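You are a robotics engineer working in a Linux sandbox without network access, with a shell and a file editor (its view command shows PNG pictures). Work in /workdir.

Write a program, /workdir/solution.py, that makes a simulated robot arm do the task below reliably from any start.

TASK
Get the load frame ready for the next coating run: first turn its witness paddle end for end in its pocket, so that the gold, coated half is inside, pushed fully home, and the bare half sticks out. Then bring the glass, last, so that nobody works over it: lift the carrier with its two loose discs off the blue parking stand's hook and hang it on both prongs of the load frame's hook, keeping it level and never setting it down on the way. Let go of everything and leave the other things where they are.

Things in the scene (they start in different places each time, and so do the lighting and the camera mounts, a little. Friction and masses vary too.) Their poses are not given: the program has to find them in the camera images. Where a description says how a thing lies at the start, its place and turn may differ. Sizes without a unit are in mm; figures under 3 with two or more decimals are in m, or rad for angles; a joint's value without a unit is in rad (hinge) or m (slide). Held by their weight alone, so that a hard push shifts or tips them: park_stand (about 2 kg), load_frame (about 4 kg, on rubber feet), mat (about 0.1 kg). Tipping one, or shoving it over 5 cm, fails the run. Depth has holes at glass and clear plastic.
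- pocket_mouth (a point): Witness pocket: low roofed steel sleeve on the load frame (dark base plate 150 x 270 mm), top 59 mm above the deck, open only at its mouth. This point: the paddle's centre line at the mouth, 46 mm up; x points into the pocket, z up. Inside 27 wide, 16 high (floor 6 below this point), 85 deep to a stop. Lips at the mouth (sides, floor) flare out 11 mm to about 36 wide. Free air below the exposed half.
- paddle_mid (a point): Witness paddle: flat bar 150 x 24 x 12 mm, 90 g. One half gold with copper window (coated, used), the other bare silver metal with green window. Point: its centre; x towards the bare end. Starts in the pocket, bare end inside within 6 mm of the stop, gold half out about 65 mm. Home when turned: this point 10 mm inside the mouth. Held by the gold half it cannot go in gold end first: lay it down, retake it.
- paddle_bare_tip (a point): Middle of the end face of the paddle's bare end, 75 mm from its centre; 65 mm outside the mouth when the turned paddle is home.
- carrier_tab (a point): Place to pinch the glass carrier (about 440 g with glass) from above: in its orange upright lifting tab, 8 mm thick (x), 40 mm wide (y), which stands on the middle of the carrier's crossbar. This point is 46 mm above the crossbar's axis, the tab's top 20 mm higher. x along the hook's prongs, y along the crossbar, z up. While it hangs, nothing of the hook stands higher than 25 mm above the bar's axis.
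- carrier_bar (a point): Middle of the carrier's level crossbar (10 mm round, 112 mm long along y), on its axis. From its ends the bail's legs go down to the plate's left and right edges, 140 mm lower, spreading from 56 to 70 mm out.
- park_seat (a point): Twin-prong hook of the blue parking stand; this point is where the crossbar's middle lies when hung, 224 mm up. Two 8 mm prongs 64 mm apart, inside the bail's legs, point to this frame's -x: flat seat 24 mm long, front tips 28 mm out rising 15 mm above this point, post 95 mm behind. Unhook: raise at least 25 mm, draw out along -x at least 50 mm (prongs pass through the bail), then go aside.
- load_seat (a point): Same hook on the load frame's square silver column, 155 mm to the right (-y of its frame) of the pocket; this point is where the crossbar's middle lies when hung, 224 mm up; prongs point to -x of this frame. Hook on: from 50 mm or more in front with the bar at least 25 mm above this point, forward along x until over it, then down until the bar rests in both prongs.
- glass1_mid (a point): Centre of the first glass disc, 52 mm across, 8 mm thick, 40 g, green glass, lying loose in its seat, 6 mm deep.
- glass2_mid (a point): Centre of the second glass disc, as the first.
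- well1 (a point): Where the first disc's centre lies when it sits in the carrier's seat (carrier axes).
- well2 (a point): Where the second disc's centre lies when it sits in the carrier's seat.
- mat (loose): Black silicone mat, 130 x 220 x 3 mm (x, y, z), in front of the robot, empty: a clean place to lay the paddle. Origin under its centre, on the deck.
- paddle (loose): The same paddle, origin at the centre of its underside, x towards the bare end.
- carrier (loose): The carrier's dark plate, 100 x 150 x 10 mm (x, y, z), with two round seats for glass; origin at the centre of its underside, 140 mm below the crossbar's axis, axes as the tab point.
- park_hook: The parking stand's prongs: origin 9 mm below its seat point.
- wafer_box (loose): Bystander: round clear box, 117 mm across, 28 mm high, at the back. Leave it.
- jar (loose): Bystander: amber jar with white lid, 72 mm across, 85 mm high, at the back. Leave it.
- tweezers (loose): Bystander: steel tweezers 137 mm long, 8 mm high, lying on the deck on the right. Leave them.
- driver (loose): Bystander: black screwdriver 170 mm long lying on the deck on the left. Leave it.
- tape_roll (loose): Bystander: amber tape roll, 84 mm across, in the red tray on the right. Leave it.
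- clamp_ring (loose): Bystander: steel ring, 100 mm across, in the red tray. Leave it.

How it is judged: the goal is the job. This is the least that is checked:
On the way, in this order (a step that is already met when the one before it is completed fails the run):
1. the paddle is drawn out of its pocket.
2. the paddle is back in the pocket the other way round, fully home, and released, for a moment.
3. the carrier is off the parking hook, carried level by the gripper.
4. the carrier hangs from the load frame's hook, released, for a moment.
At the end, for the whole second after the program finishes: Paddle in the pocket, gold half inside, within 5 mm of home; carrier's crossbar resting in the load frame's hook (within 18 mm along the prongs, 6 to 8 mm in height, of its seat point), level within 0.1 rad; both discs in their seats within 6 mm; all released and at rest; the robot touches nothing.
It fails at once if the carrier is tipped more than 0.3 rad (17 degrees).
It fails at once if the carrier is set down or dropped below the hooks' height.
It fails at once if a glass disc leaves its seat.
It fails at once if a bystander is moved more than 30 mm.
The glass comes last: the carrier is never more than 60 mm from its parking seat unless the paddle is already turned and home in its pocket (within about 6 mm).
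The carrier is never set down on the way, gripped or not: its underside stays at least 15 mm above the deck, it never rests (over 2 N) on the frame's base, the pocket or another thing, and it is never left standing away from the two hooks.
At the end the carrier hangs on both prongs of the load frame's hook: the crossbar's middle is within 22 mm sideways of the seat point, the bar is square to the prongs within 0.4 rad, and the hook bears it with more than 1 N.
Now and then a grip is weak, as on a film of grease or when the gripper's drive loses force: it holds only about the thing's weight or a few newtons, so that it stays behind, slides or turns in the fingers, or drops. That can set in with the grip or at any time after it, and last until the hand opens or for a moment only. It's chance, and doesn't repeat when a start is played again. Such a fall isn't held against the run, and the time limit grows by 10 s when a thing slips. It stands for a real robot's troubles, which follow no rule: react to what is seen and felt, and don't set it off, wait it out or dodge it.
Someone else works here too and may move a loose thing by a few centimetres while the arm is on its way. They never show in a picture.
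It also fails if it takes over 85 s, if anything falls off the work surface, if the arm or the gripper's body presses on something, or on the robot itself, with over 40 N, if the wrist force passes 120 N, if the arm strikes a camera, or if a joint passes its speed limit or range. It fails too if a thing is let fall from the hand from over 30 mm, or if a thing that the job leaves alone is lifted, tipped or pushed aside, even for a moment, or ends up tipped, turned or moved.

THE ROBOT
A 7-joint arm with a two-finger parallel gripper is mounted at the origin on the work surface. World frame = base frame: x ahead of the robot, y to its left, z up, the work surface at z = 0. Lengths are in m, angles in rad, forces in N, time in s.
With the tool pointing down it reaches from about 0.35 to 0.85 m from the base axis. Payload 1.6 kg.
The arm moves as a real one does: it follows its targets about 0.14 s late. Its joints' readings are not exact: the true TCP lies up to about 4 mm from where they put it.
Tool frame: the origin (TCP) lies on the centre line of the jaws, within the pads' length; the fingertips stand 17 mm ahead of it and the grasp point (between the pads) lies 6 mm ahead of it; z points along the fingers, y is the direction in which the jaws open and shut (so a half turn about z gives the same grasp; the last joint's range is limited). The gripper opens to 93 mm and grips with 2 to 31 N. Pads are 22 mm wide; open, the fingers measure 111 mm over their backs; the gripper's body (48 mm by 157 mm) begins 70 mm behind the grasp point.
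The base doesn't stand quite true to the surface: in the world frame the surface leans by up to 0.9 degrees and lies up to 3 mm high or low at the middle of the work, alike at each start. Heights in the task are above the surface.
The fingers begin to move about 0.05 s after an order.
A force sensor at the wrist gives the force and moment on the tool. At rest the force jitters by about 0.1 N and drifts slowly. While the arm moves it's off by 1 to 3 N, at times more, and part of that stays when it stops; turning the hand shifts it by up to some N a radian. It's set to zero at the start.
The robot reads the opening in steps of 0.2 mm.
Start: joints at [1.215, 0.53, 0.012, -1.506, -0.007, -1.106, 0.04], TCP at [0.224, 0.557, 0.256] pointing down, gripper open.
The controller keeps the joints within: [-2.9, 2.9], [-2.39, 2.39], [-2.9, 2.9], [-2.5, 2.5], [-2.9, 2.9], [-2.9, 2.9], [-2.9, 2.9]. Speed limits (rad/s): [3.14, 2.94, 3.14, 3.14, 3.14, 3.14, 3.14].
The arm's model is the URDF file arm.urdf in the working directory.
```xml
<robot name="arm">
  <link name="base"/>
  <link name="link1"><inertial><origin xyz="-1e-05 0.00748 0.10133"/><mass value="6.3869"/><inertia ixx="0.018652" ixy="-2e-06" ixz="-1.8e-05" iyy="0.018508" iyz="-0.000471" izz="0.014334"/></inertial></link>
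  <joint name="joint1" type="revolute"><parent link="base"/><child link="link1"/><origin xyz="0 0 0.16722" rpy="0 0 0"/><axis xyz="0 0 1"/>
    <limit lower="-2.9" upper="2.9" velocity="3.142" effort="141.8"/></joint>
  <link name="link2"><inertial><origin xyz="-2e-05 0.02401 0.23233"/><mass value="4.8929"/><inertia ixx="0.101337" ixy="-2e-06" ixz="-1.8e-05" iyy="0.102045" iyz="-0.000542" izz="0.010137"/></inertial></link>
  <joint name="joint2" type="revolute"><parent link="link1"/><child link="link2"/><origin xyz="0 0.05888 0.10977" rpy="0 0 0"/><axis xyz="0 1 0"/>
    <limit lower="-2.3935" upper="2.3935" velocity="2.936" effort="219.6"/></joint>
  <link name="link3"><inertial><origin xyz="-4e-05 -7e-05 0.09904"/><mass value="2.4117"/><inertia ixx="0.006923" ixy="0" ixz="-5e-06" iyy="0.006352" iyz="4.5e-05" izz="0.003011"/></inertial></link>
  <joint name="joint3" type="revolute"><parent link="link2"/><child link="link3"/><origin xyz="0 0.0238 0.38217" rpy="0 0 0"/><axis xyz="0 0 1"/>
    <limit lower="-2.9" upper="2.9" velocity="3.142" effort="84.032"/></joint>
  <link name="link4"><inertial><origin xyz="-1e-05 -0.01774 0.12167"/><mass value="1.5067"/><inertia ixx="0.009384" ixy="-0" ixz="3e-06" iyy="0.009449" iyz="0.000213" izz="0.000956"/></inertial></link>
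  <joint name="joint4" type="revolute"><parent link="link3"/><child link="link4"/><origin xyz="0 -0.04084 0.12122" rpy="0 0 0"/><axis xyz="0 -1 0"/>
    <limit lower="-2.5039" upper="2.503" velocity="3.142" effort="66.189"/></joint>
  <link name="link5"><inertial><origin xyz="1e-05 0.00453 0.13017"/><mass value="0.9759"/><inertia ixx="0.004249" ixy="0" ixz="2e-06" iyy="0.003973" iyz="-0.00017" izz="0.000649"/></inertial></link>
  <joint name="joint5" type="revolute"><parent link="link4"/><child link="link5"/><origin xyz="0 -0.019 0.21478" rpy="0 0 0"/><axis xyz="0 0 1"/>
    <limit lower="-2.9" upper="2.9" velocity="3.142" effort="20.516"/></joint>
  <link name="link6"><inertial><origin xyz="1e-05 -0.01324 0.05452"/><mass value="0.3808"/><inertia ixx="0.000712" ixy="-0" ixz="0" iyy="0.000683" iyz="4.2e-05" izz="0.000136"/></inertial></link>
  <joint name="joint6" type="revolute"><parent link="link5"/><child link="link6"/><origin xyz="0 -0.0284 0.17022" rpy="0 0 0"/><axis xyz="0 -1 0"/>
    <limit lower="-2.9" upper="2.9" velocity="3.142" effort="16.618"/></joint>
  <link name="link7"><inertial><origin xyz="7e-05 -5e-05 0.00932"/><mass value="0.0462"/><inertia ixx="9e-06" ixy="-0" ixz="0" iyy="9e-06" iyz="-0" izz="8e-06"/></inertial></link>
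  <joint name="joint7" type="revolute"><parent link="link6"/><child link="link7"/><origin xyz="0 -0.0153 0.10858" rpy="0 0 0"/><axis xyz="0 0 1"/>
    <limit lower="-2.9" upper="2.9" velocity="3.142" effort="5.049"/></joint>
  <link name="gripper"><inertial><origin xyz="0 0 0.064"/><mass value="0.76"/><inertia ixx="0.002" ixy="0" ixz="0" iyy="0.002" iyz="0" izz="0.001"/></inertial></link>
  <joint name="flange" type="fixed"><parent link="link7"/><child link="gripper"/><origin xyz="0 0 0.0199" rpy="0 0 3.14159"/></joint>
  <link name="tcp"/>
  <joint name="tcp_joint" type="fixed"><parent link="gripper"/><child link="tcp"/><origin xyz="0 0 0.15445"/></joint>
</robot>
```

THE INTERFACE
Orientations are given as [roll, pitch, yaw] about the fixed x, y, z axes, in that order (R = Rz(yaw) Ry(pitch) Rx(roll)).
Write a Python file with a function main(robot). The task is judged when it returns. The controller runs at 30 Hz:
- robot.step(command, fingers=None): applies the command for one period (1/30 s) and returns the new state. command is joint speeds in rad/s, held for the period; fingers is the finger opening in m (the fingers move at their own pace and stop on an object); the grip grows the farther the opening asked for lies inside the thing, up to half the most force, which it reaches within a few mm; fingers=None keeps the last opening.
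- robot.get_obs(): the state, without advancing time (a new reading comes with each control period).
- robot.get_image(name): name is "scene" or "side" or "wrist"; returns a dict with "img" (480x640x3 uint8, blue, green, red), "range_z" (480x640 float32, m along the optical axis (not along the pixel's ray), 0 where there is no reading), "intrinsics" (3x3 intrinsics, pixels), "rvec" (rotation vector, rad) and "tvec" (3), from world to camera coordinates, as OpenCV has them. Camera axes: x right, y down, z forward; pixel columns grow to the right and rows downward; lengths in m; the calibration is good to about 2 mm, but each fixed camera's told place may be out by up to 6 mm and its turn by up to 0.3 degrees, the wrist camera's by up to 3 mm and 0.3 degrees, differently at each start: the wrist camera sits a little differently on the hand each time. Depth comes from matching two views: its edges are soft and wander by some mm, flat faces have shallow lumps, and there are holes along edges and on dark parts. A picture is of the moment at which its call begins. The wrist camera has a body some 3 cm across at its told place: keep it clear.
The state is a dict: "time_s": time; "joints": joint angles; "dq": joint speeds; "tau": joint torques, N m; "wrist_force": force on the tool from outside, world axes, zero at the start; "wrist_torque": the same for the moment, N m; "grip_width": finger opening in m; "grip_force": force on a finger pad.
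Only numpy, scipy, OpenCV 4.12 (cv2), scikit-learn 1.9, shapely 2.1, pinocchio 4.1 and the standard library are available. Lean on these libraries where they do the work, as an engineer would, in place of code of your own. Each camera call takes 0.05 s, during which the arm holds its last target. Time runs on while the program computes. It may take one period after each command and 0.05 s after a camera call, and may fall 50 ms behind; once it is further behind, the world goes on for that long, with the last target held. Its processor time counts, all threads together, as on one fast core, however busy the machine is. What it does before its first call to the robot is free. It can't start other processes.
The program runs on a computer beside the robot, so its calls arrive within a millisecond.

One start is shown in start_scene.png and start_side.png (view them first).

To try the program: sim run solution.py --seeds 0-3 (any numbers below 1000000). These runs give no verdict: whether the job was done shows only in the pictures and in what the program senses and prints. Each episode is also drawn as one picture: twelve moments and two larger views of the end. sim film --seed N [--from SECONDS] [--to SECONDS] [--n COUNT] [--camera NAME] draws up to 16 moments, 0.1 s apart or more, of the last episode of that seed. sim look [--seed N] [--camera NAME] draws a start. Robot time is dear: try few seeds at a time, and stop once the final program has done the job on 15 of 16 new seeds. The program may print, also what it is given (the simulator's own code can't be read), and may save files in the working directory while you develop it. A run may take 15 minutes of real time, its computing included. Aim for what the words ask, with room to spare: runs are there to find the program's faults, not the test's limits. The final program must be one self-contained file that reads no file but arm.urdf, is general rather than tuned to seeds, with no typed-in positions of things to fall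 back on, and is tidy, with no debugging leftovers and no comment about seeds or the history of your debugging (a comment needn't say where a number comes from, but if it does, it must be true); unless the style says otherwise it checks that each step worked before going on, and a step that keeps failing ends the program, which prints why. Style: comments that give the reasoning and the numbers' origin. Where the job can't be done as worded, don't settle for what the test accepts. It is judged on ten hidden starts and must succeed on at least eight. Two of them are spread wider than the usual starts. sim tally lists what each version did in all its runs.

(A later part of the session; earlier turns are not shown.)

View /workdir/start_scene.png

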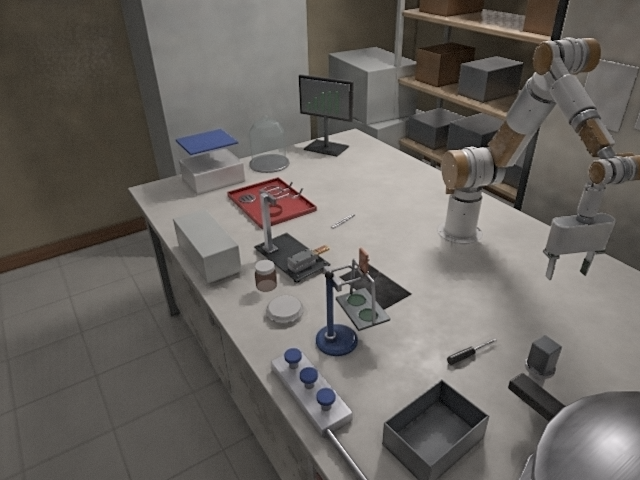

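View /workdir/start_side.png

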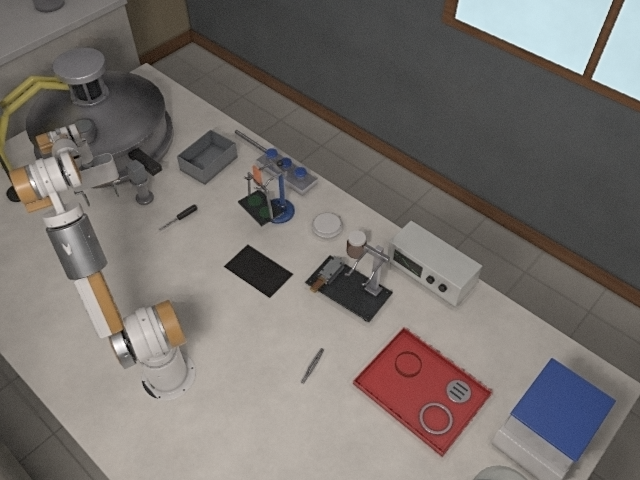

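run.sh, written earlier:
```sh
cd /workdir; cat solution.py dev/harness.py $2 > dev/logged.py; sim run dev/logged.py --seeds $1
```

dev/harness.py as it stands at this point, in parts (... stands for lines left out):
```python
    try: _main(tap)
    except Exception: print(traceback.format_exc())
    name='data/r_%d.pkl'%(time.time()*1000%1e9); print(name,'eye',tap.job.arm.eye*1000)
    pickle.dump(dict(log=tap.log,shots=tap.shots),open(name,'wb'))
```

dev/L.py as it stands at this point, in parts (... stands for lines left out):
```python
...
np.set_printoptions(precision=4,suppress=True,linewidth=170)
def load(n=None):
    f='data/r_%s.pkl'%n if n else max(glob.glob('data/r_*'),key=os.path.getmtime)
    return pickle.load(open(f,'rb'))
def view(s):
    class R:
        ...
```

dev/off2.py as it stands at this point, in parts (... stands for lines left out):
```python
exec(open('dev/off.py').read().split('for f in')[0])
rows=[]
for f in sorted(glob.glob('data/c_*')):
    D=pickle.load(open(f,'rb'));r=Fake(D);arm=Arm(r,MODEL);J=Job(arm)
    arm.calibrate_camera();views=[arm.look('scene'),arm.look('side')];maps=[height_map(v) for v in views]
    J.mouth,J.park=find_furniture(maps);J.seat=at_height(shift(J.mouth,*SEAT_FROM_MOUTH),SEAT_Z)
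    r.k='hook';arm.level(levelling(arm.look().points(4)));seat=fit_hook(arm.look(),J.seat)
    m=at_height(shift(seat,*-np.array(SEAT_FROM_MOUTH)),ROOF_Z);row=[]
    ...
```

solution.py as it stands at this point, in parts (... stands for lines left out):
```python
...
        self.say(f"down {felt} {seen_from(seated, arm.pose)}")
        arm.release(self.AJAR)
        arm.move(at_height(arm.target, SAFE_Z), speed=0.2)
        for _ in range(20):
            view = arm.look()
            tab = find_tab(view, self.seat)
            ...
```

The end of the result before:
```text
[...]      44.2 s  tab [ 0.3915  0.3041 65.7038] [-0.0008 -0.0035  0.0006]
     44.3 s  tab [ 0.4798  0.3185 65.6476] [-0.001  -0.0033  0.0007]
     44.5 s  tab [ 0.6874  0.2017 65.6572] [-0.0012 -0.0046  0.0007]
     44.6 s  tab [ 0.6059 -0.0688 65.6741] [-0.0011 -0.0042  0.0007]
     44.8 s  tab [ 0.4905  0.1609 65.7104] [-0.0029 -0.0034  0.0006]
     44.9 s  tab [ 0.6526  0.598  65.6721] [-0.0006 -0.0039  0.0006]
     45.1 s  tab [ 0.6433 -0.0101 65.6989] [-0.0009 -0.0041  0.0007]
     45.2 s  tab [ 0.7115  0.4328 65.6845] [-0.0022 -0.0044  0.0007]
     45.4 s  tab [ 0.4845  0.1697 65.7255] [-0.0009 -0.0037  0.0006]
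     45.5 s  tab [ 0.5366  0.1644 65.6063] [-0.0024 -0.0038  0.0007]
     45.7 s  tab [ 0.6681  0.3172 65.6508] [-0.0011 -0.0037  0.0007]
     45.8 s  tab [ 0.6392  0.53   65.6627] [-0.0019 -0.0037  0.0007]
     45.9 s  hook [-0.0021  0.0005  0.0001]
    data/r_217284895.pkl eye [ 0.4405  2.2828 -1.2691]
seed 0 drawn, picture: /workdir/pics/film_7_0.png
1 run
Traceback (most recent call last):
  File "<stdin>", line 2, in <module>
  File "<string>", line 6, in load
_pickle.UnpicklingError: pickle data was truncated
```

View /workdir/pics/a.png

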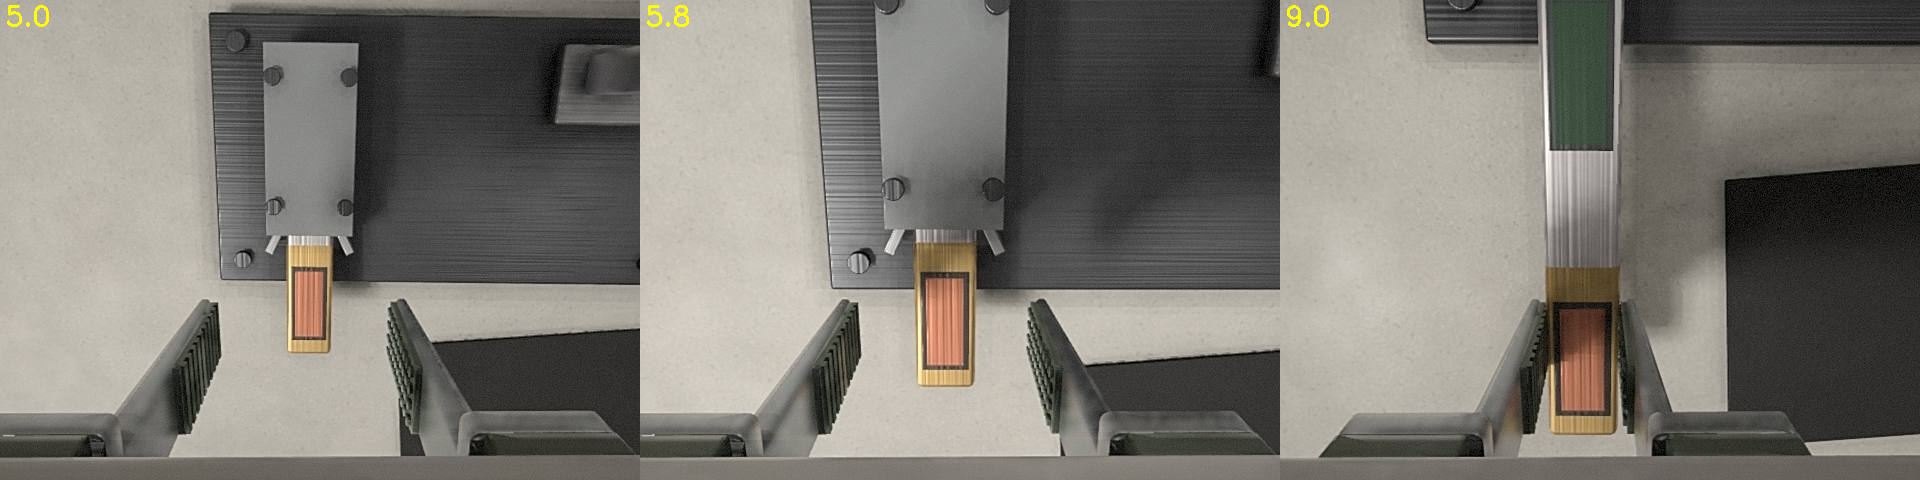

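```bash
cd /workdir; rm data/r_*; sed -i 's/for _ in range(20):/for _ in range(2):/' solution.py
python3 - <<'E'
s=open('dev/harness.py').read()
s=s.replace("    pickle.dump(dict(","    for x in tap.shots: x['shot']=dict(x['shot'],img=cv2.imencode('.jpg',x['shot']['img'],[1,97])[1],range_z=(x['shot']['range_z']*1e4).clip(0,65000).astype('u2'))\n    pickle.dump(dict(")
open('dev/harness.py','w').write(s)
s=open('dev/L.py').read()
s=s.replace("    return pickle.load(open(f,'rb'))","    D=pickle.load(open(f,'rb'))\n    for x in D['shots']: x['shot'].update(img=cv2.imdecode(x['shot']['img'],1),range_z=x['shot']['range_z'].astype('f4')/1e4)\n    return D")
open('dev/L.py','w').write(s)
E
sh dev/run.sh 1;python3 - <<'E'
exec(open('dev/L.py').read())
D=load();sheet(D,4,48,cols=5,sc=.6)
t=np.array([o['time_s'] for o,_,_ in D['log']]);F=np.array([np.linalg.norm(o['wrist_force']) for o,_,_ in D['log']]);w=np.array([o['grip_force'] for o,_,_ in D['log']])
rel=t[1:][(w[1:]<1)&(w[:-1]>1)];print(rel)
trace(D,rel[0]-1.2,rel[0]+.2,1);print();trace(D,rel[1]-5,rel[1]+.2,2);print();trace(D,rel[2]-2.5,rel[2]+.2,2)
E
```

View /workdir/pics/a.png

```text
seed 1: ran (46.08 s, 0.06 s of it while the program computed)
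  peaks (forces smoothed over 0.04 s; joint_speed as a share of its limit): {'wrist_N': 30.57, 'joint_speed': 0.66}
  printed:
      5.7 s  pocket [ 0.5419 -0.0457  0.0595 -0.0264] Paddle(end=array([ 0.4738, -0.0436,  0.0532, -0.0264]), gold=np.True_, rise=np.float64(0.0015794552856587183)) out 0.06815489416260873 seat [-0.0261 -0.1565  0.1649]
      9.6 s  paddle drawn out
     11.5 s  the mat has been moved
     14.9 s  paddle laid on the mat
     18.5 s  lying Paddle(end=array([0.4092, 0.065 , 0.0166, 4.5298]), gold=False, rise=np.float64(-0.0029583486032496416))
     23.6 s  tip [116.      -0.6983  -1.0412] rise 0.010272899102763534
     30.7 s  pocket [ 0.5419 -0.0457  0.0595 -0.0262] Paddle(end=array([ 0.4785, -0.0433,  0.0531, -0.0262]), gold=np.False_, rise=np.float64(0.011126302538229547)) out 0.06348045670623104 seat [-0.0261 -0.1565  0.1649]
     30.7 s  paddle turned and home: 63.5 mm stick out
     33.3 s  park [0.6535 0.1559 0.2236 0.1561] tab [-0.0048  0.0037  0.0657] 0.008848944834073502 tray [0.0007 0.0039 0.    ]
     35.6 s  weight [ 0.075   0.0199 -4.8277] [ 0.0002  0.0033 -0.0002]
     39.8 s  front [ 0.1687  0.0761 -4.7993] [-0.0005  0.0037 -0.0001]
     42.9 s  down True [-0.0003 -0.0002 -0.0001]
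     44.5 s  tab [ 0.5561 -0.2236 65.7841] [ 0.0002 -0.0011 -0.    ]
     44.7 s  tab [ 0.7116 -0.1239 65.682 ] [ 0.0014 -0.0006  0.0001]
     44.8 s  hook [-0.0025  0.0004  0.0003]
    data/r_217432834.pkl eye [ 0.3038 -0.6036 -0.2945]
seed 1 drawn, picture: /workdir/pics/film_8_1.png
1 run
[14.4917 29.4083 42.975 ]
13.29 [388.8 -45.8  26.3] 1.391 lead [-0.1  1.  -1.5] F [ 0.3 -0.  -0.8] M [ 0.005  0.037 -0.001] w 23.9 g 15.5
13.32 [388.8 -45.8  26.3] 1.391 lead [-0.1  1.  -1.6] F [ 0.4 -0.2 -1. ] M [0.007 0.043 0.   ] w 23.9 g 15.5
13.36 [388.8 -45.8  26.1] 1.391 lead [-0.1  1.  -1.7] F [ 0.2 -0.2 -0.8] M [ 0.011  0.041 -0.01 ] w 23.9 g 15.5
13.39 [388.8 -45.8  25.9] 1.391 lead [-0.1  0.9 -1.7] F [ 0.4 -0.  -1. ] M [ 0.006  0.037 -0.004] w 23.9 g 15.5
13.43 [388.7 -45.8  25.6] 1.391 lead [-0.1  0.9 -1.8] F [ 0.2 -0.3 -1.1] M [0.008 0.038 0.   ] w 23.9 g 15.5
13.46 [388.7 -45.8  25.3] 1.391 lead [-0.1  0.8 -1.8] F [ 0.2 -0.3 -0.8] M [0.008 0.036 0.004] w 23.9 g 15.5
13.49 [388.6 -45.7  24.8] 1.391 lead [-0.1  0.8 -1.7] F [ 0.2 -0.  -0.9] M [0.003 0.045 0.005] w 23.9 g 15.5
13.53 [388.5 -45.7  24.4] 1.391 lead [-0.1  0.7 -1.7] F [ 0.3 -0.2 -1.3] M [ 0.006  0.041 -0.003] w 23.9 g 15.5
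13.56 [388.4 -45.7  23.9] 1.391 lead [-0.1  0.5 -1.6] F [ 0.2 -0.2 -0.7] M [ 0.005  0.035 -0.005] w 23.9 g 15.5
13.59 [388.2 -45.7  23.4] 1.391 lead [-0.1  0.4 -1.5] F [-0.1 -0.3 -1. ] M [ 0.01   0.04  -0.003] w 23.9 g 15.5
13.62 [388.1 -45.7  22.9] 1.391 lead [-0.1  0.3 -1.4] F [ 0.3 -0.5 -0.9] M [ 0.006  0.042 -0.003] w 23.9 g 15.5
13.66 [388.  -45.7  22.4] 1.391 lead [-0.   0.2 -1.3] F [ 0.3 -0.3 -0.9] M [ 0.004  0.04  -0.002] w 23.9 g 15.5
13.69 [388.  -45.7  21.9] 1.391 lead [-0.   0.1 -1.2] F [ 0.2 -0.3 -1.1] M [0.011 0.043 0.   ] w 23.9 g 15.5
13.72 [387.9 -45.7  21.5] 1.391 lead [-0.   0.1 -1.2] F [ 0.3 -0.1 -1.2] M [0.01  0.044 0.   ] w 23.9 g 15.5
13.76 [387.9 -45.7  21. ] 1.391 lead [-0.   0.1 -1.1] F [ 0.3 -0.2 -0.8] M [ 0.003  0.041 -0.012] w 23.9 g 15.5
13.79 [387.9 -45.7  20.6] 1.391 lead [-0.   0.1 -1.1] F [ 0.4 -0.4 -1.2] M [ 0.008  0.043 -0.004] w 23.9 g 15.5
13.82 [387.9 -45.7  20.2] 1.391 lead [-0.   0.  -1.1] F [ 0.3 -0.4 -1.4] M [ 0.004  0.042 -0.   ] w 23.9 g 15.5
13.86 [387.9 -45.7  19.8] 1.391 lead [-0.   0.1 -1.1] F [ 0.5 -0.2 -1.4] M [0.001 0.039 0.001] w 23.9 g 15.5
13.89 [387.9 -45.7  19.4] 1.391 lead [-0.   0.1 -1.1] F [ 0.1 -0.3 -1.2] M [ 0.007  0.041 -0.   ] w 23.9 g 15.5
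13.93 [387.9 -45.7  19.1] 1.391 lead [-0.   0.1 -1.1] F [ 0.4 -0.1 -1.1] M [0.005 0.046 0.005] w 23.9 g 15.5
13.96 [387.9 -45.7  18.7] 1.391 lead [-0.   0.1 -1.2] F [ 0.4  0.1 -0.9] M [0.01  0.041 0.005] w 23.9 g 15.5
13.99 [387.9 -45.7  18.3] 1.391 lead [-0.   0.1 -1.2] F [ 0.3 -0.5 -0.9] M [ 0.004  0.04  -0.006] w 23.9 g 15.5
14.03 [387.9 -45.7  17.9] 1.391 lead [-0.   0.1 -1.2] F [-0.  -0.4 -1. ] M [ 0.002  0.039 -0.002] w 23.9 g 15.5
14.06 [387.9 -45.7  17.6] 1.391 lead [-0.   0.1 -1.3] F [ 2.3  2.1 24.9] M [ 0.324 -0.364  0.004] w 23.9 g 15.5
14.09 [387.9 -45.7  17.5] 1.391 lead [-0.   0.  -1.6] F [ 3.2  2.9 31.8] M [ 0.508 -0.56  -0.031] w 23.9 g 15.5
14.12 [387.9 -45.7  17.5] 1.391 lead [ 0.   0.  -0.7] F [ 3.8  3.6 32.8] M [ 0.699 -0.63  -0.025] w 23.9 g 15.5
14.16 [387.9 -45.7  17.5] 1.391 lead [ 0.   0.  -0.2] F [ 3.6  3.7 31. ] M [ 0.698 -0.607 -0.026] w 23.9 g 15.5
14.19 [387.9 -45.7  17.5] 1.391 lead [0.  0.  0.1] F [ 2.8  3.3 22.3] M [ 0.647 -0.474 -0.024] w 23.9 g 15.5
14.22 [387.9 -45.7  17.6] 1.391 lead [0. 0. 0.] F [ 2.2  1.9 11.8] M [ 0.398 -0.344 -0.031] w 23.9 g 15.5
14.26 [387.9 -45.7  17.6] 1.391 lead [0. 0. 0.] F [1.6 1.2 8. ] M [ 0.282 -0.288 -0.024] w 23.9 g 15.5
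14.29 [387.9 -45.7  17.6] 1.391 lead [0. 0. 0.] F [2.2 1.1 8.2] M [ 0.28  -0.29  -0.029] w 23.9 g 15.5
14.32 [387.9 -45.7  17.6] 1.391 lead [0. 0. 0.] F [2.  1.2 8.2] M [ 0.281 -0.294 -0.037] w 23.9 g 15.5
14.36 [387.9 -45.7  17.6] 1.391 lead [0. 0. 0.] F [1.9 1.4 8.2] M [ 0.278 -0.294 -0.036] w 23.9 g 15.5
14.39 [387.9 -45.7  17.6] 1.391 lead [ 0. -0.  0.] F [2.  1.  7.9] M [ 0.262 -0.293 -0.035] w 23.9 g 15.5
14.43 [387.9 -45.7  17.6] 1.391 lead [0. 0. 0.] F [1.9 0.9 7.9] M [ 0.26  -0.293 -0.042] w 23.9 g 15.5
14.46 [387.9 -45.7  17.6] 1.391 lead [ 0. -0.  0.] F [1.9 1.1 7.8] M [ 0.256 -0.292 -0.033] w 23.9 g 15.5
14.49 [387.9 -45.7  17.5] 1.391 lead [0.  0.  0.1] F [ 0.2 -0.1  0.3] M [0.022 0.016 0.001] w 25.0 g 0.0
14.53 [387.9 -45.7  17.6] 1.391 lead [0.  0.  0.1] F [0.4 0.  0.2] M [ 0.002  0.004 -0.001] w 30.4 g 0.0
14.56 [387.9 -45.7  17.5] 1.391 lead [ 0.1 -0.   0.1] F [0.4 0.1 0.1] M [0.02  0.006 0.   ] w 38.1 g 0.0
14.59 [387.9 -45.7  17.5] 1.391 lead [ 0.1 -0.   0.1] F [ 0.3 -0.1 -0. ] M [ 0.014  0.002 -0.001] w 46.8 g 0.0
14.62 [387.9 -45.8  17.5] 1.391 lead [0.1 0.  0.1] F [ 0.3 -0.2  0. ] M [ 0.01   0.001 -0.002] w 52.4 g 0.0
14.66 [387.9 -45.7  17.5] 1.391 lead [0.1 0.  0.1] F [ 0.4 -0.2 -0. ] M [ 0.006  0.001 -0.003] w 55.2 g 0.0

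24.44 [407.5 -41.5  55.8] -0.026 lead [ 0.6  0.1 -0.7] F [-1.1  0.  -1.2] M [-0.003  0.057 -0.006] w 23.9 g 15.5
24.51 [407.6 -41.5  55.8] -0.026 lead [ 1.7  0.  -0.7] F [-1.   0.1 -1.2] M [-0.001  0.069 -0.002] w 23.9 g 15.5
24.57 [408.5 -41.5  55.7] -0.026 lead [ 2.4  0.  -0.7] F [-1.4 -0.2 -1.2] M [-0.003  0.066 -0.003] w 23.9 g 15.5
24.64 [410.2 -41.5  55.6] -0.026 lead [ 2.4  0.1 -0.5] F [-1.1  0.  -1.4] M [-0.005  0.054 -0.012] w 23.9 g 15.5
24.71 [412.  -41.6  55.4] -0.026 lead [ 2.2  0.1 -0.3] F [-1.2  0.3 -1.3] M [-0.003  0.051 -0.008] w 23.9 g 15.5
24.77 [413.7 -41.7  55.2] -0.026 lead [ 2.2  0.1 -0.2] F [-0.6  0.1 -1.2] M [-0.006  0.053 -0.004] w 23.9 g 15.5
24.84 [415.3 -41.7  55.1] -0.026 lead [ 2.3  0.1 -0.1] F [-1.3 -0.  -0.9] M [-0.001  0.053 -0.006] w 23.9 g 15.5
24.91 [416.9 -41.8  55.1] -0.026 lead [ 2.3  0.1 -0. ] F [-1.1 -0.1 -1.3] M [ 0.003  0.051 -0.006] w 23.9 g 15.5
24.98 [418.6 -41.8  55.1] -0.026 lead [ 2.3  0.1 -0. ] F [-1.  -0.3 -1.6] M [-0.002  0.057 -0.01 ] w 23.9 g 15.5
25.04 [420.3 -41.8  55.1] -0.026 lead [ 2.3  0.1 -0. ] F [-1.2 -0.1 -0.8] M [-0.008  0.054 -0.014] w 23.9 g 15.5
25.11 [421.9 -41.9  55.1] -0.026 lead [ 2.3  0.1 -0. ] F [-0.8 -0.1 -0.7] M [-0.004  0.051 -0.004] w 23.9 g 15.5
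25.18 [423.6 -41.9  55.1] -0.026 lead [ 2.3  0.1 -0. ] F [-0.8  0.1 -0.8] M [-0.003  0.05  -0.009] w 23.9 g 15.5
25.24 [425.3 -41.9  55.1] -0.026 lead [ 2.3  0.  -0. ] F [-1.1 -0.2 -0.8] M [-0.008  0.05  -0.007] w 23.9 g 15.5
25.31 [426.9 -42.   55.1] -0.026 lead [ 2.4  0.  -0. ] F [-1.2 -0.2 -0.4] M [-0.006  0.061 -0.003] w 23.9 g 15.5
25.38 [428.6 -42.   55.1] -0.026 lead [ 2.3  0.  -0. ] F [-1.5  0.2 -0.7] M [-0.006  0.014 -0.006] w 23.9 g 15.5
25.44 [430.3 -42.1  55.1] -0.026 lead [ 2.2  0.  -0.1] F [-1.4 -0.2 -0.4] M [-0.001  0.021 -0.008] w 23.9 g 15.5
25.51 [432.  -42.1  55.1] -0.026 lead [ 2.3  0.  -0.1] F [-1.   0.3 -0.9] M [ 0.002  0.016 -0.003] w 23.9 g 15.5
25.57 [433.6 -42.1  55.1] -0.026 lead [ 2.3  0.  -0. ] F [-1.4 -0.  -0.4] M [-0.004  0.014 -0.007] w 23.9 g 15.5
25.64 [435.3 -42.2  55.1] -0.026 lead [ 2.3  0.  -0. ] F [-1.1 -0.3 -0.5] M [-0.001  0.02  -0.002] w 23.9 g 15.5
25.71 [436.9 -42.2  55.1] -0.026 lead [ 1.1  0.  -0. ] F [-0.7 -0.1 -0.7] M [-0.003  0.006 -0.007] w 23.9 g 15.5
25.77 [437.9 -42.3  55. ] -0.026 lead [0. 0. 0.] F [-1.1  0.1 -0.4] M [-0.003 -0.002 -0.003] w 23.9 g 15.5
25.84 [438.1 -42.3  55. ] -0.026 lead [-0.1  0.   0.1] F [-0.9  0.  -0.5] M [ 0.003 -0.037 -0.007] w 23.9 g 15.5
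25.91 [438.  -42.3  55. ] -0.026 lead [-0.   0.   0.1] F [-1.   0.  -0.5] M [-0.002 -0.027 -0.004] w 23.9 g 15.5
25.98 [438.  -42.3  55. ] -0.026 lead [-0.   0.   0.1] F [-1.   0.2 -0.6] M [-0.003 -0.039 -0.002] w 23.9 g 15.5
26.04 [438.  -42.2  55. ] -0.026 lead [0.7 0.  0.1] F [-1.  -0.1 -0.3] M [-0.006 -0.031 -0.009] w 23.9 g 15.5
26.11 [438.2 -42.3  55.1] -0.026 lead [ 2.  0. -0.] F [-1.4 -0.  -0.5] M [-0.001  0.04  -0.007] w 23.9 g 15.5
26.18 [439.4 -42.3  55.2] -0.026 lead [ 3.3  0.  -0.2] F [-1.3  0.  -0.8] M [-0.003  0.048 -0.002] w 23.9 g 15.5
26.24 [441.6 -42.3  55.3] -0.026 lead [ 4.3  0.  -0.3] F [-0.8 -0.2 -1. ] M [ 0.002  0.056 -0.002] w 23.9 g 15.5
26.31 [444.6 -42.4  55.3] -0.026 lead [ 4.6  0.  -0.2] F [-0.8 -0.1 -1.1] M [-0.001  0.041 -0.006] w 23.9 g 15.5
26.38 [448.  -42.5  55.2] -0.026 lead [ 4.5  0.  -0.1] F [-1.3  0.  -1.1] M [-0.008  0.031 -0.004] w 23.9 g 15.5
26.44 [451.4 -42.6  55. ] -0.026 lead [4.5 0.  0. ] F [-1.3 -0.  -0.8] M [-0.002  0.021 -0.004] w 23.9 g 15.5
26.51 [454.6 -42.7  55. ] -0.026 lead [4.5 0.  0.1] F [-1.5  0.2 -0.8] M [-0.002  0.018 -0.005] w 23.9 g 15.5
26.57 [457.9 -42.8  55. ] -0.026 lead [4.6 0.  0.1] F [-1.4 -0.1 -0.9] M [-0.001  0.013 -0.004] w 23.9 g 15.5
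26.64 [461.2 -42.9  55. ] -0.026 lead [4.6 0.  0.1] F [-1.2  0.  -0.3] M [-0.004  0.012 -0.003] w 23.9 g 15.5
26.71 [464.5 -43.   55. ] -0.026 lead [4.7 0.  0. ] F [-1.8 -0.2 -0.3] M [-0.001  0.031  0.   ] w 23.9 g 15.5
26.77 [467.8 -43.   55. ] -0.026 lead [4.7 0.  0. ] F [-1.4 -0.2 -0.3] M [-0.007  0.022 -0.006] w 23.9 g 15.5
26.84 [471.1 -43.1  55. ] -0.026 lead [4.7 0.  0. ] F [-1.7 -0.1 -0.6] M [-0.005  0.035 -0.007] w 23.9 g 15.5
26.91 [474.5 -43.2  55. ] -0.026 lead [4.7 0.  0. ] F [-1.4 -0.2 -0.3] M [ 0.001  0.032 -0.01 ] w 23.9 g 15.5
26.98 [477.8 -43.3  55. ] -0.026 lead [4.7 0.  0. ] F [-1.5  0.1 -0.5] M [-0.001  0.027 -0.003] w 23.9 g 15.5
27.04 [481.1 -43.4  55. ] -0.026 lead [4.7 0.  0. ] F [-1.4  0.2 -0.2] M [-0.005  0.029 -0.003] w 23.9 g 15.5
27.11 [484.4 -43.5  55. ] -0.026 lead [4.7 0.  0. ] F [-1.5 -0.5 -0.6] M [-0.002  0.029  0.001] w 23.9 g 15.5
27.18 [487.8 -43.6  55. ] -0.026 lead [4.7 0.  0. ] F [-1.2  0.1 -0.8] M [-0.005  0.032 -0.007] w 23.9 g 15.5
27.24 [491.1 -43.7  55. ] -0.026 lead [4.7 0.  0. ] F [-1.3  0.4 -0.4] M [-0.001  0.043 -0.001] w 23.9 g 15.5
27.31 [494.4 -43.7  55. ] -0.026 lead [4.7 0.  0. ] F [-1.2 -0.3 -0.6] M [ 0.     0.039 -0.001] w 23.9 g 15.5
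27.38 [497.8 -43.8  55. ] -0.026 lead [3.2 0.  0. ] F [-1.3  0.1 -0.6] M [-0.009  0.034 -0.004] w 23.9 g 15.5
27.44 [500.4 -43.9  54.9] -0.026 lead [0.6 0.  0.1] F [-1.   0.2 -0.8] M [-0.005  0.003 -0.005] w 23.9 g 15.5
27.51 [501.  -43.9  54.8] -0.026 lead [-0.1  0.   0.2] F [-0.8 -0.2 -0.5] M [-0.004 -0.006 -0.011] w 23.9 g 15.5
27.57 [500.9 -43.9  54.8] -0.026 lead [0.  0.  0.2] F [-1.  -0.  -0.6] M [ 0.    -0.013 -0.007] w 23.9 g 15.5
27.64 [500.8 -43.9  54.8] -0.026 lead [0.1 0.  0.2] F [-1.  -0.1 -0.7] M [-0.002 -0.022 -0.006] w 23.9 g 15.5
27.71 [500.8 -43.9  54.8] -0.026 lead [0.2 0.  0.2] F [-1.  -0.1 -0.5] M [-0.005 -0.017  0.003] w 23.9 g 15.5
27.77 [500.8 -43.9  54.8] -0.026 lead [0.5 0.  0.2] F [-1.2 -0.1 -0.4] M [-0.002 -0.02  -0.008] w 23.9 g 15.5
27.84 [500.8 -43.9  54.9] -0.026 lead [0.9 0.  0.2] F [-1.3 -0.  -0.5] M [-0.005  0.026 -0.006] w 23.9 g 15.5
27.91 [501.2 -43.9  55. ] -0.026 lead [1.2 0.  0. ] F [-1.4 -0.1 -0.9] M [-0.006  0.04  -0.009] w 23.9 g 15.5
27.98 [502.  -43.9  55.3] -0.026 lead [ 1.2  0.  -0.3] F [-1.3 -0.1 -0.9] M [ 0.001  0.059 -0.009] w 23.9 g 15.5
28.04 [503.  -44.   55.5] -0.026 lead [ 1.   0.  -0.5] F [-1.  0. -1.] M [-0.003  0.057 -0.003] w 23.9 g 15.5
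28.11 [503.9 -44.   55.5] -0.026 lead [ 1.   0.  -0.4] F [-0.9 -0.  -0.8] M [ 0.001  0.047 -0.013] w 23.9 g 15.5
28.18 [504.6 -44.   55.3] -0.026 lead [ 1.   0.  -0.3] F [-1.  -0.1 -1. ] M [-0.007  0.05  -0.003] w 23.9 g 15.5
28.24 [505.3 -44.   55.2] -0.026 lead [ 1.1  0.  -0.1] F [-1.1 -0.1 -1. ] M [-0.007  0.054 -0.01 ] w 23.9 g 15.5
28.31 [506.1 -44.   55.1] -0.026 lead [ 1.1  0.  -0. ] F [-1.2  0.  -0.9] M [-0.006  0.052 -0.01 ] w 23.9 g 15.5
28.38 [506.9 -44.1  55.1] -0.026 lead [ 1.1  0.  -0. ] F [-1.1 -0.2 -1.1] M [-0.008  0.044 -0.001] w 23.9 g 15.5
28.44 [507.7 -44.1  55.1] -0.026 lead [ 1.1  0.  -0. ] F [-1.  -0.2 -1. ] M [-0.001  0.05  -0.007] w 23.9 g 15.5
28.51 [508.5 -44.1  55.1] -0.026 lead [ 1.1  0.  -0. ] F [-0.8 -0.2 -0.6] M [-0.009  0.053 -0.007] w 23.9 g 15.5
28.57 [509.3 -44.1  55.1] -0.026 lead [ 1.1  0.  -0. ] F [-1.1 -0.2 -0.8] M [-0.004  0.052 -0.009] w 23.9 g 15.5
28.64 [510.1 -44.2  55.1] -0.026 lead [ 1.1  0.  -0. ] F [-1.  -0.5 -1. ] M [-0.007  0.049 -0.004] w 23.9 g 15.5
28.71 [510.9 -44.2  55.1] -0.026 lead [ 1.1  0.  -0. ] F [-1.3 -0.1 -1.1] M [-0.003  0.047 -0.004] w 23.9 g 15.5
28.77 [511.7 -44.2  55.1] -0.026 lead [ 1.1  0.  -0. ] F [-1.1 -0.3 -0.9] M [-0.006  0.052 -0.01 ] w 23.9 g 15.5
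28.84 [511.8 -44.2  54.9] -0.026 lead [1.8 0.  0.1] F [-3.2 -0.2 -0.5] M [-0.012  0.387  0.001] w 23.9 g 15.5
28.91 [511.8 -44.2  54.8] -0.026 lead [2.6 0.1 0.3] F [-4.8 -0.1 -0.1] M [0.009 0.629 0.018] w 23.9 g 15.5
28.98 [511.9 -44.3  54.6] -0.027 lead [3.3 0.1 0.4] F [-6.7  0.2  0.5] M [0.032 0.946 0.039] w 23.9 g 15.5
29.04 [511.9 -44.3  54.4] -0.027 lead [1.8 0.1 0.4] F [-8.3  0.2  2.7] M [0.045 1.227 0.012] w 23.9 g 15.5
29.11 [511.9 -44.3  54.4] -0.027 lead [-0.   0.   0.2] F [-7.9  0.8  5.5] M [0.139 1.141 0.031] w 23.9 g 15.5
29.18 [511.9 -44.3  54.4] -0.027 lead [0.  0.  0.2] F [-6.2  0.2  5. ] M [0.033 0.772 0.032] w 23.9 g 15.5
29.24 [511.8 -44.3  54.4] -0.027 lead [0.  0.  0.2] F [-4.8  0.2  1.1] M [-0.019  0.612  0.029] w 23.9 g 15.5
29.31 [511.8 -44.3  54.4] -0.027 lead [0.  0.  0.2] F [-4.9 -0.3  2.1] M [-0.034  0.618  0.021] w 23.9 g 15.5
29.38 [511.8 -44.3  54.4] -0.027 lead [0.  0.  0.2] F [-5.  0.  2.] M [-0.042  0.637  0.026] w 23.9 g 15.5
29.44 [512.9 -44.3  54.5] -0.027 lead [-1.   0.   0.1] F [-0.7  0.   0. ] M [-0.004 -0.03  -0.009] w 30.4 g 0.0
29.51 [513.  -44.3  54.6] -0.027 lead [-1.1  0.   0. ] F [-1.1  0.1  0.2] M [-0.003  0.017 -0.004] w 46.8 g 0.0
29.57 [513.  -44.3  54.6] -0.027 lead [-1.1  0.  -0. ] F [-1.  -0.   0.4] M [-0.     0.012 -0.002] w 55.2 g 0.0

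40.51 [ 493.8 -201.5  297.7] 1.558 lead [ 0.3 -9.9  0.7] F [ 0.5 -0.7 -5.1] M [-0.056 -0.    -0.002] w 8.0 g 15.5
40.58 [ 501.2 -201.6  297.4] 1.558 lead [ 0.3 -7.1  1. ] F [ 0.1 -0.6 -5.6] M [-0.105 -0.001 -0.007] w 8.0 g 15.5
40.64 [ 506.6 -201.6  297.2] 1.559 lead [ 0.2 -4.3  0.8] F [-0.1 -0.9 -5.1] M [-0.103 -0.006  0.001] w 8.0 g 15.5
40.71 [ 510.  -201.6  296.9] 1.559 lead [ 0.2 -1.7 -1.1] F [ 0.2 -0.6 -4.7] M [-0.076 -0.007  0.004] w 8.0 g 15.5
40.77 [ 511.3 -201.5  296. ] 1.559 lead [ 0.1 -0.4 -4.4] F [ 0.7  0.  -4.3] M [ 0.05  -0.039 -0.002] w 8.0 g 15.5
40.84 [ 512.1 -201.7  293.8] 1.558 lead [ 0.3  0.4 -7.9] F [ 0.4 -0.5 -3.8] M [-0.075  0.009 -0.004] w 8.0 g 15.5
40.91 [ 512.4 -201.9  289.5] 1.558 lead [ 0.4  0.7 -9.5] F [ 0.4 -0.4 -3.4] M [-0.059  0.02  -0.009] w 8.0 g 15.5
40.98 [ 511.8 -201.7  283.6] 1.558 lead [ 0.2  0.1 -8.5] F [ 0.6 -0.8 -3.4] M [ 0.01  -0.007 -0.006] w 8.0 g 15.5
41.04 [ 511.2 -201.5  277.7] 1.558 lead [ 0.  -0.5 -5.5] F [ 0.7 -0.5 -4.5] M [ 0.011 -0.007 -0.007] w 8.0 g 15.5
41.11 [ 510.9 -201.4  273.4] 1.558 lead [-0.1 -0.8 -2. ] F [ 0.3 -0.2 -4.9] M [ 0.023 -0.01  -0.005] w 8.0 g 15.5
41.17 [ 511.  -201.4  271.3] 1.558 lead [-0.  -0.7  0.1] F [ 0.1 -0.6 -5.2] M [ 0.021 -0.017 -0.007] w 8.0 g 15.5
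41.24 [ 511.4 -201.5  271. ] 1.558 lead [ 0.1 -0.3  0.3] F [ 0.1 -0.4 -4.5] M [-0.01   0.002 -0.005] w 8.0 g 15.5
41.31 [ 511.6 -201.6  271.1] 1.558 lead [ 0.1 -0.1  0.3] F [ 0.3 -0.6 -4.5] M [-0.008 -0.001 -0.001] w 8.0 g 15.5
41.38 [ 511.7 -201.5  271.2] 1.558 lead [ 0.1 -0.   0.2] F [ 0.4 -0.2 -4.1] M [ 0.01  -0.003  0.   ] w 8.0 g 15.5
41.44 [ 511.7 -201.5  271.3] 1.558 lead [0.1 0.  0.1] F [ 0.3 -0.4 -4.2] M [-0.001 -0.005  0.002] w 8.0 g 15.5
41.51 [ 511.8 -201.5  271.4] 1.558 lead [ 0.1  0.1 -0.2] F [ 0.4 -0.3 -4.4] M [ 0.007 -0.01  -0.006] w 8.0 g 15.5
41.58 [ 511.9 -201.6  271.4] 1.558 lead [ 0.1  0.2 -0.5] F [ 0.3 -0.1 -4.3] M [ 0.008 -0.    -0.008] w 8.0 g 15.5
41.64 [ 512.  -201.6  271.3] 1.558 lead [ 0.2  0.3 -0.9] F [ 0.4 -0.2 -4.5] M [-0.009  0.003 -0.003] w 8.0 g 15.5
41.71 [ 511.9 -201.6  271.1] 1.558 lead [ 0.2  0.2 -1.3] F [ 0.4 -0.3 -4.4] M [ 0.002 -0.003  0.001] w 8.0 g 15.5
41.77 [ 511.9 -201.6  270.8] 1.558 lead [ 0.1  0.1 -1.5] F [ 0.5 -0.2 -4.3] M [ 0.006 -0.003 -0.002] w 8.0 g 15.5
41.84 [ 511.8 -201.5  270.2] 1.558 lead [ 0.1  0.1 -1.4] F [ 0.2 -0.3 -4.5] M [ 0.004 -0.007 -0.003] w 8.0 g 15.5
41.91 [ 511.8 -201.5  269.5] 1.558 lead [ 0.1  0.1 -1.3] F [ 0.2 -0.1 -4.2] M [ 0.    -0.002 -0.002] w 8.0 g 15.5
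41.98 [ 511.7 -201.5  268.8] 1.558 lead [ 0.1  0.  -1.1] F [ 0.3 -0.5 -4.2] M [ 0.001 -0.008 -0.005] w 8.0 g 15.5
42.04 [ 511.7 -201.5  268.1] 1.558 lead [ 0.1  0.  -0.9] F [ 0.5 -0.2 -4.3] M [ 0.003 -0.    -0.003] w 8.0 g 15.5
42.11 [ 511.7 -201.5  267.5] 1.558 lead [ 0.1  0.  -0.8] F [ 0.2 -0.2 -4.3] M [ 0.003 -0.005 -0.002] w 8.0 g 15.5
42.17 [ 511.7 -201.5  266.9] 1.558 lead [ 0.1  0.  -0.8] F [ 0.2 -0.4 -4.3] M [ 0.001 -0.002 -0.003] w 8.0 g 15.5
42.24 [ 511.7 -201.5  266.4] 1.558 lead [ 0.1  0.  -0.8] F [ 0.2 -0.1 -4.4] M [ 0.007 -0.004 -0.007] w 8.0 g 15.5
42.31 [ 511.7 -201.5  265.9] 1.558 lead [ 0.1  0.  -0.8] F [ 0.  -0.8 -4.1] M [ 0.003 -0.003 -0.001] w 8.0 g 15.5
42.38 [ 511.7 -201.5  265.3] 1.558 lead [ 0.1  0.  -0.8] F [ 0.1 -0.3 -4.3] M [ 0.007 -0.007  0.001] w 8.0 g 15.5
42.44 [ 511.7 -201.5  264.8] 1.558 lead [ 0.1  0.  -0.8] F [ 0.2 -0.1 -4.3] M [ 0.006  0.    -0.002] w 8.0 g 15.5
42.51 [ 511.8 -201.6  264.4] 1.558 lead [ 0.1  0.  -0.9] F [ 0.9 -0.2 -1.2] M [ 0.095 -0.03  -0.012] w 8.0 g 15.5
42.58 [ 511.9 -201.7  264.3] 1.558 lead [ 0.2  0.2 -1.4] F [0.8 0.6 1.2] M [ 0.235 -0.046 -0.018] w 8.0 g 15.5
42.64 [ 512.  -201.7  264.2] 1.559 lead [ 0.2  0.3 -0.2] F [0.7 0.7 1.7] M [ 0.217 -0.024 -0.008] w 8.0 g 15.5
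42.71 [ 512.  -201.7  264.2] 1.559 lead [0.1 0.2 0.1] F [0.7 0.7 1.7] M [ 0.21  -0.024 -0.015] w 8.0 g 15.5
42.77 [ 512.  -201.7  264.2] 1.559 lead [0.1 0.2 0.1] F [0.6 0.3 1.3] M [ 0.101  0.024 -0.012] w 8.0 g 15.5
42.84 [ 512.  -201.7  264.2] 1.559 lead [0.1 0.2 0.1] F [ 0.4 -0.2  1.5] M [ 0.027  0.053 -0.006] w 8.0 g 15.5
42.91 [ 511.9 -201.7  264.2] 1.559 lead [0.1 0.1 0.1] F [ 0.2 -0.4  1.4] M [-0.037  0.075 -0.01 ] w 8.0 g 15.5
42.98 [ 511.9 -201.7  264.2] 1.559 lead [0.1 0.1 0.1] F [ 0.3 -0.3  0.3] M [ 0.007 -0.009  0.005] w 9.0 g 0.0
43.04 [ 511.8 -201.6  264.2] 1.559 lead [ 0.  -0.   0.1] F [ 0.2 -0.2  0.3] M [ 0.007 -0.004 -0.002] w 22.2 g 0.0
43.11 [ 511.7 -201.6  264.2] 1.559 lead [ 0.  -0.1  0.1] F [ 0.4 -0.   0.1] M [ 0.005  0.    -0.001] w 40.4 g 0.0
43.17 [ 511.7 -201.6  264.2] 1.559 lead [ 0.  -0.1  0.1] F [ 0.5 -0.2  0.4] M [ 0.011 -0.001  0.002] w 53.5 g 0.0
```

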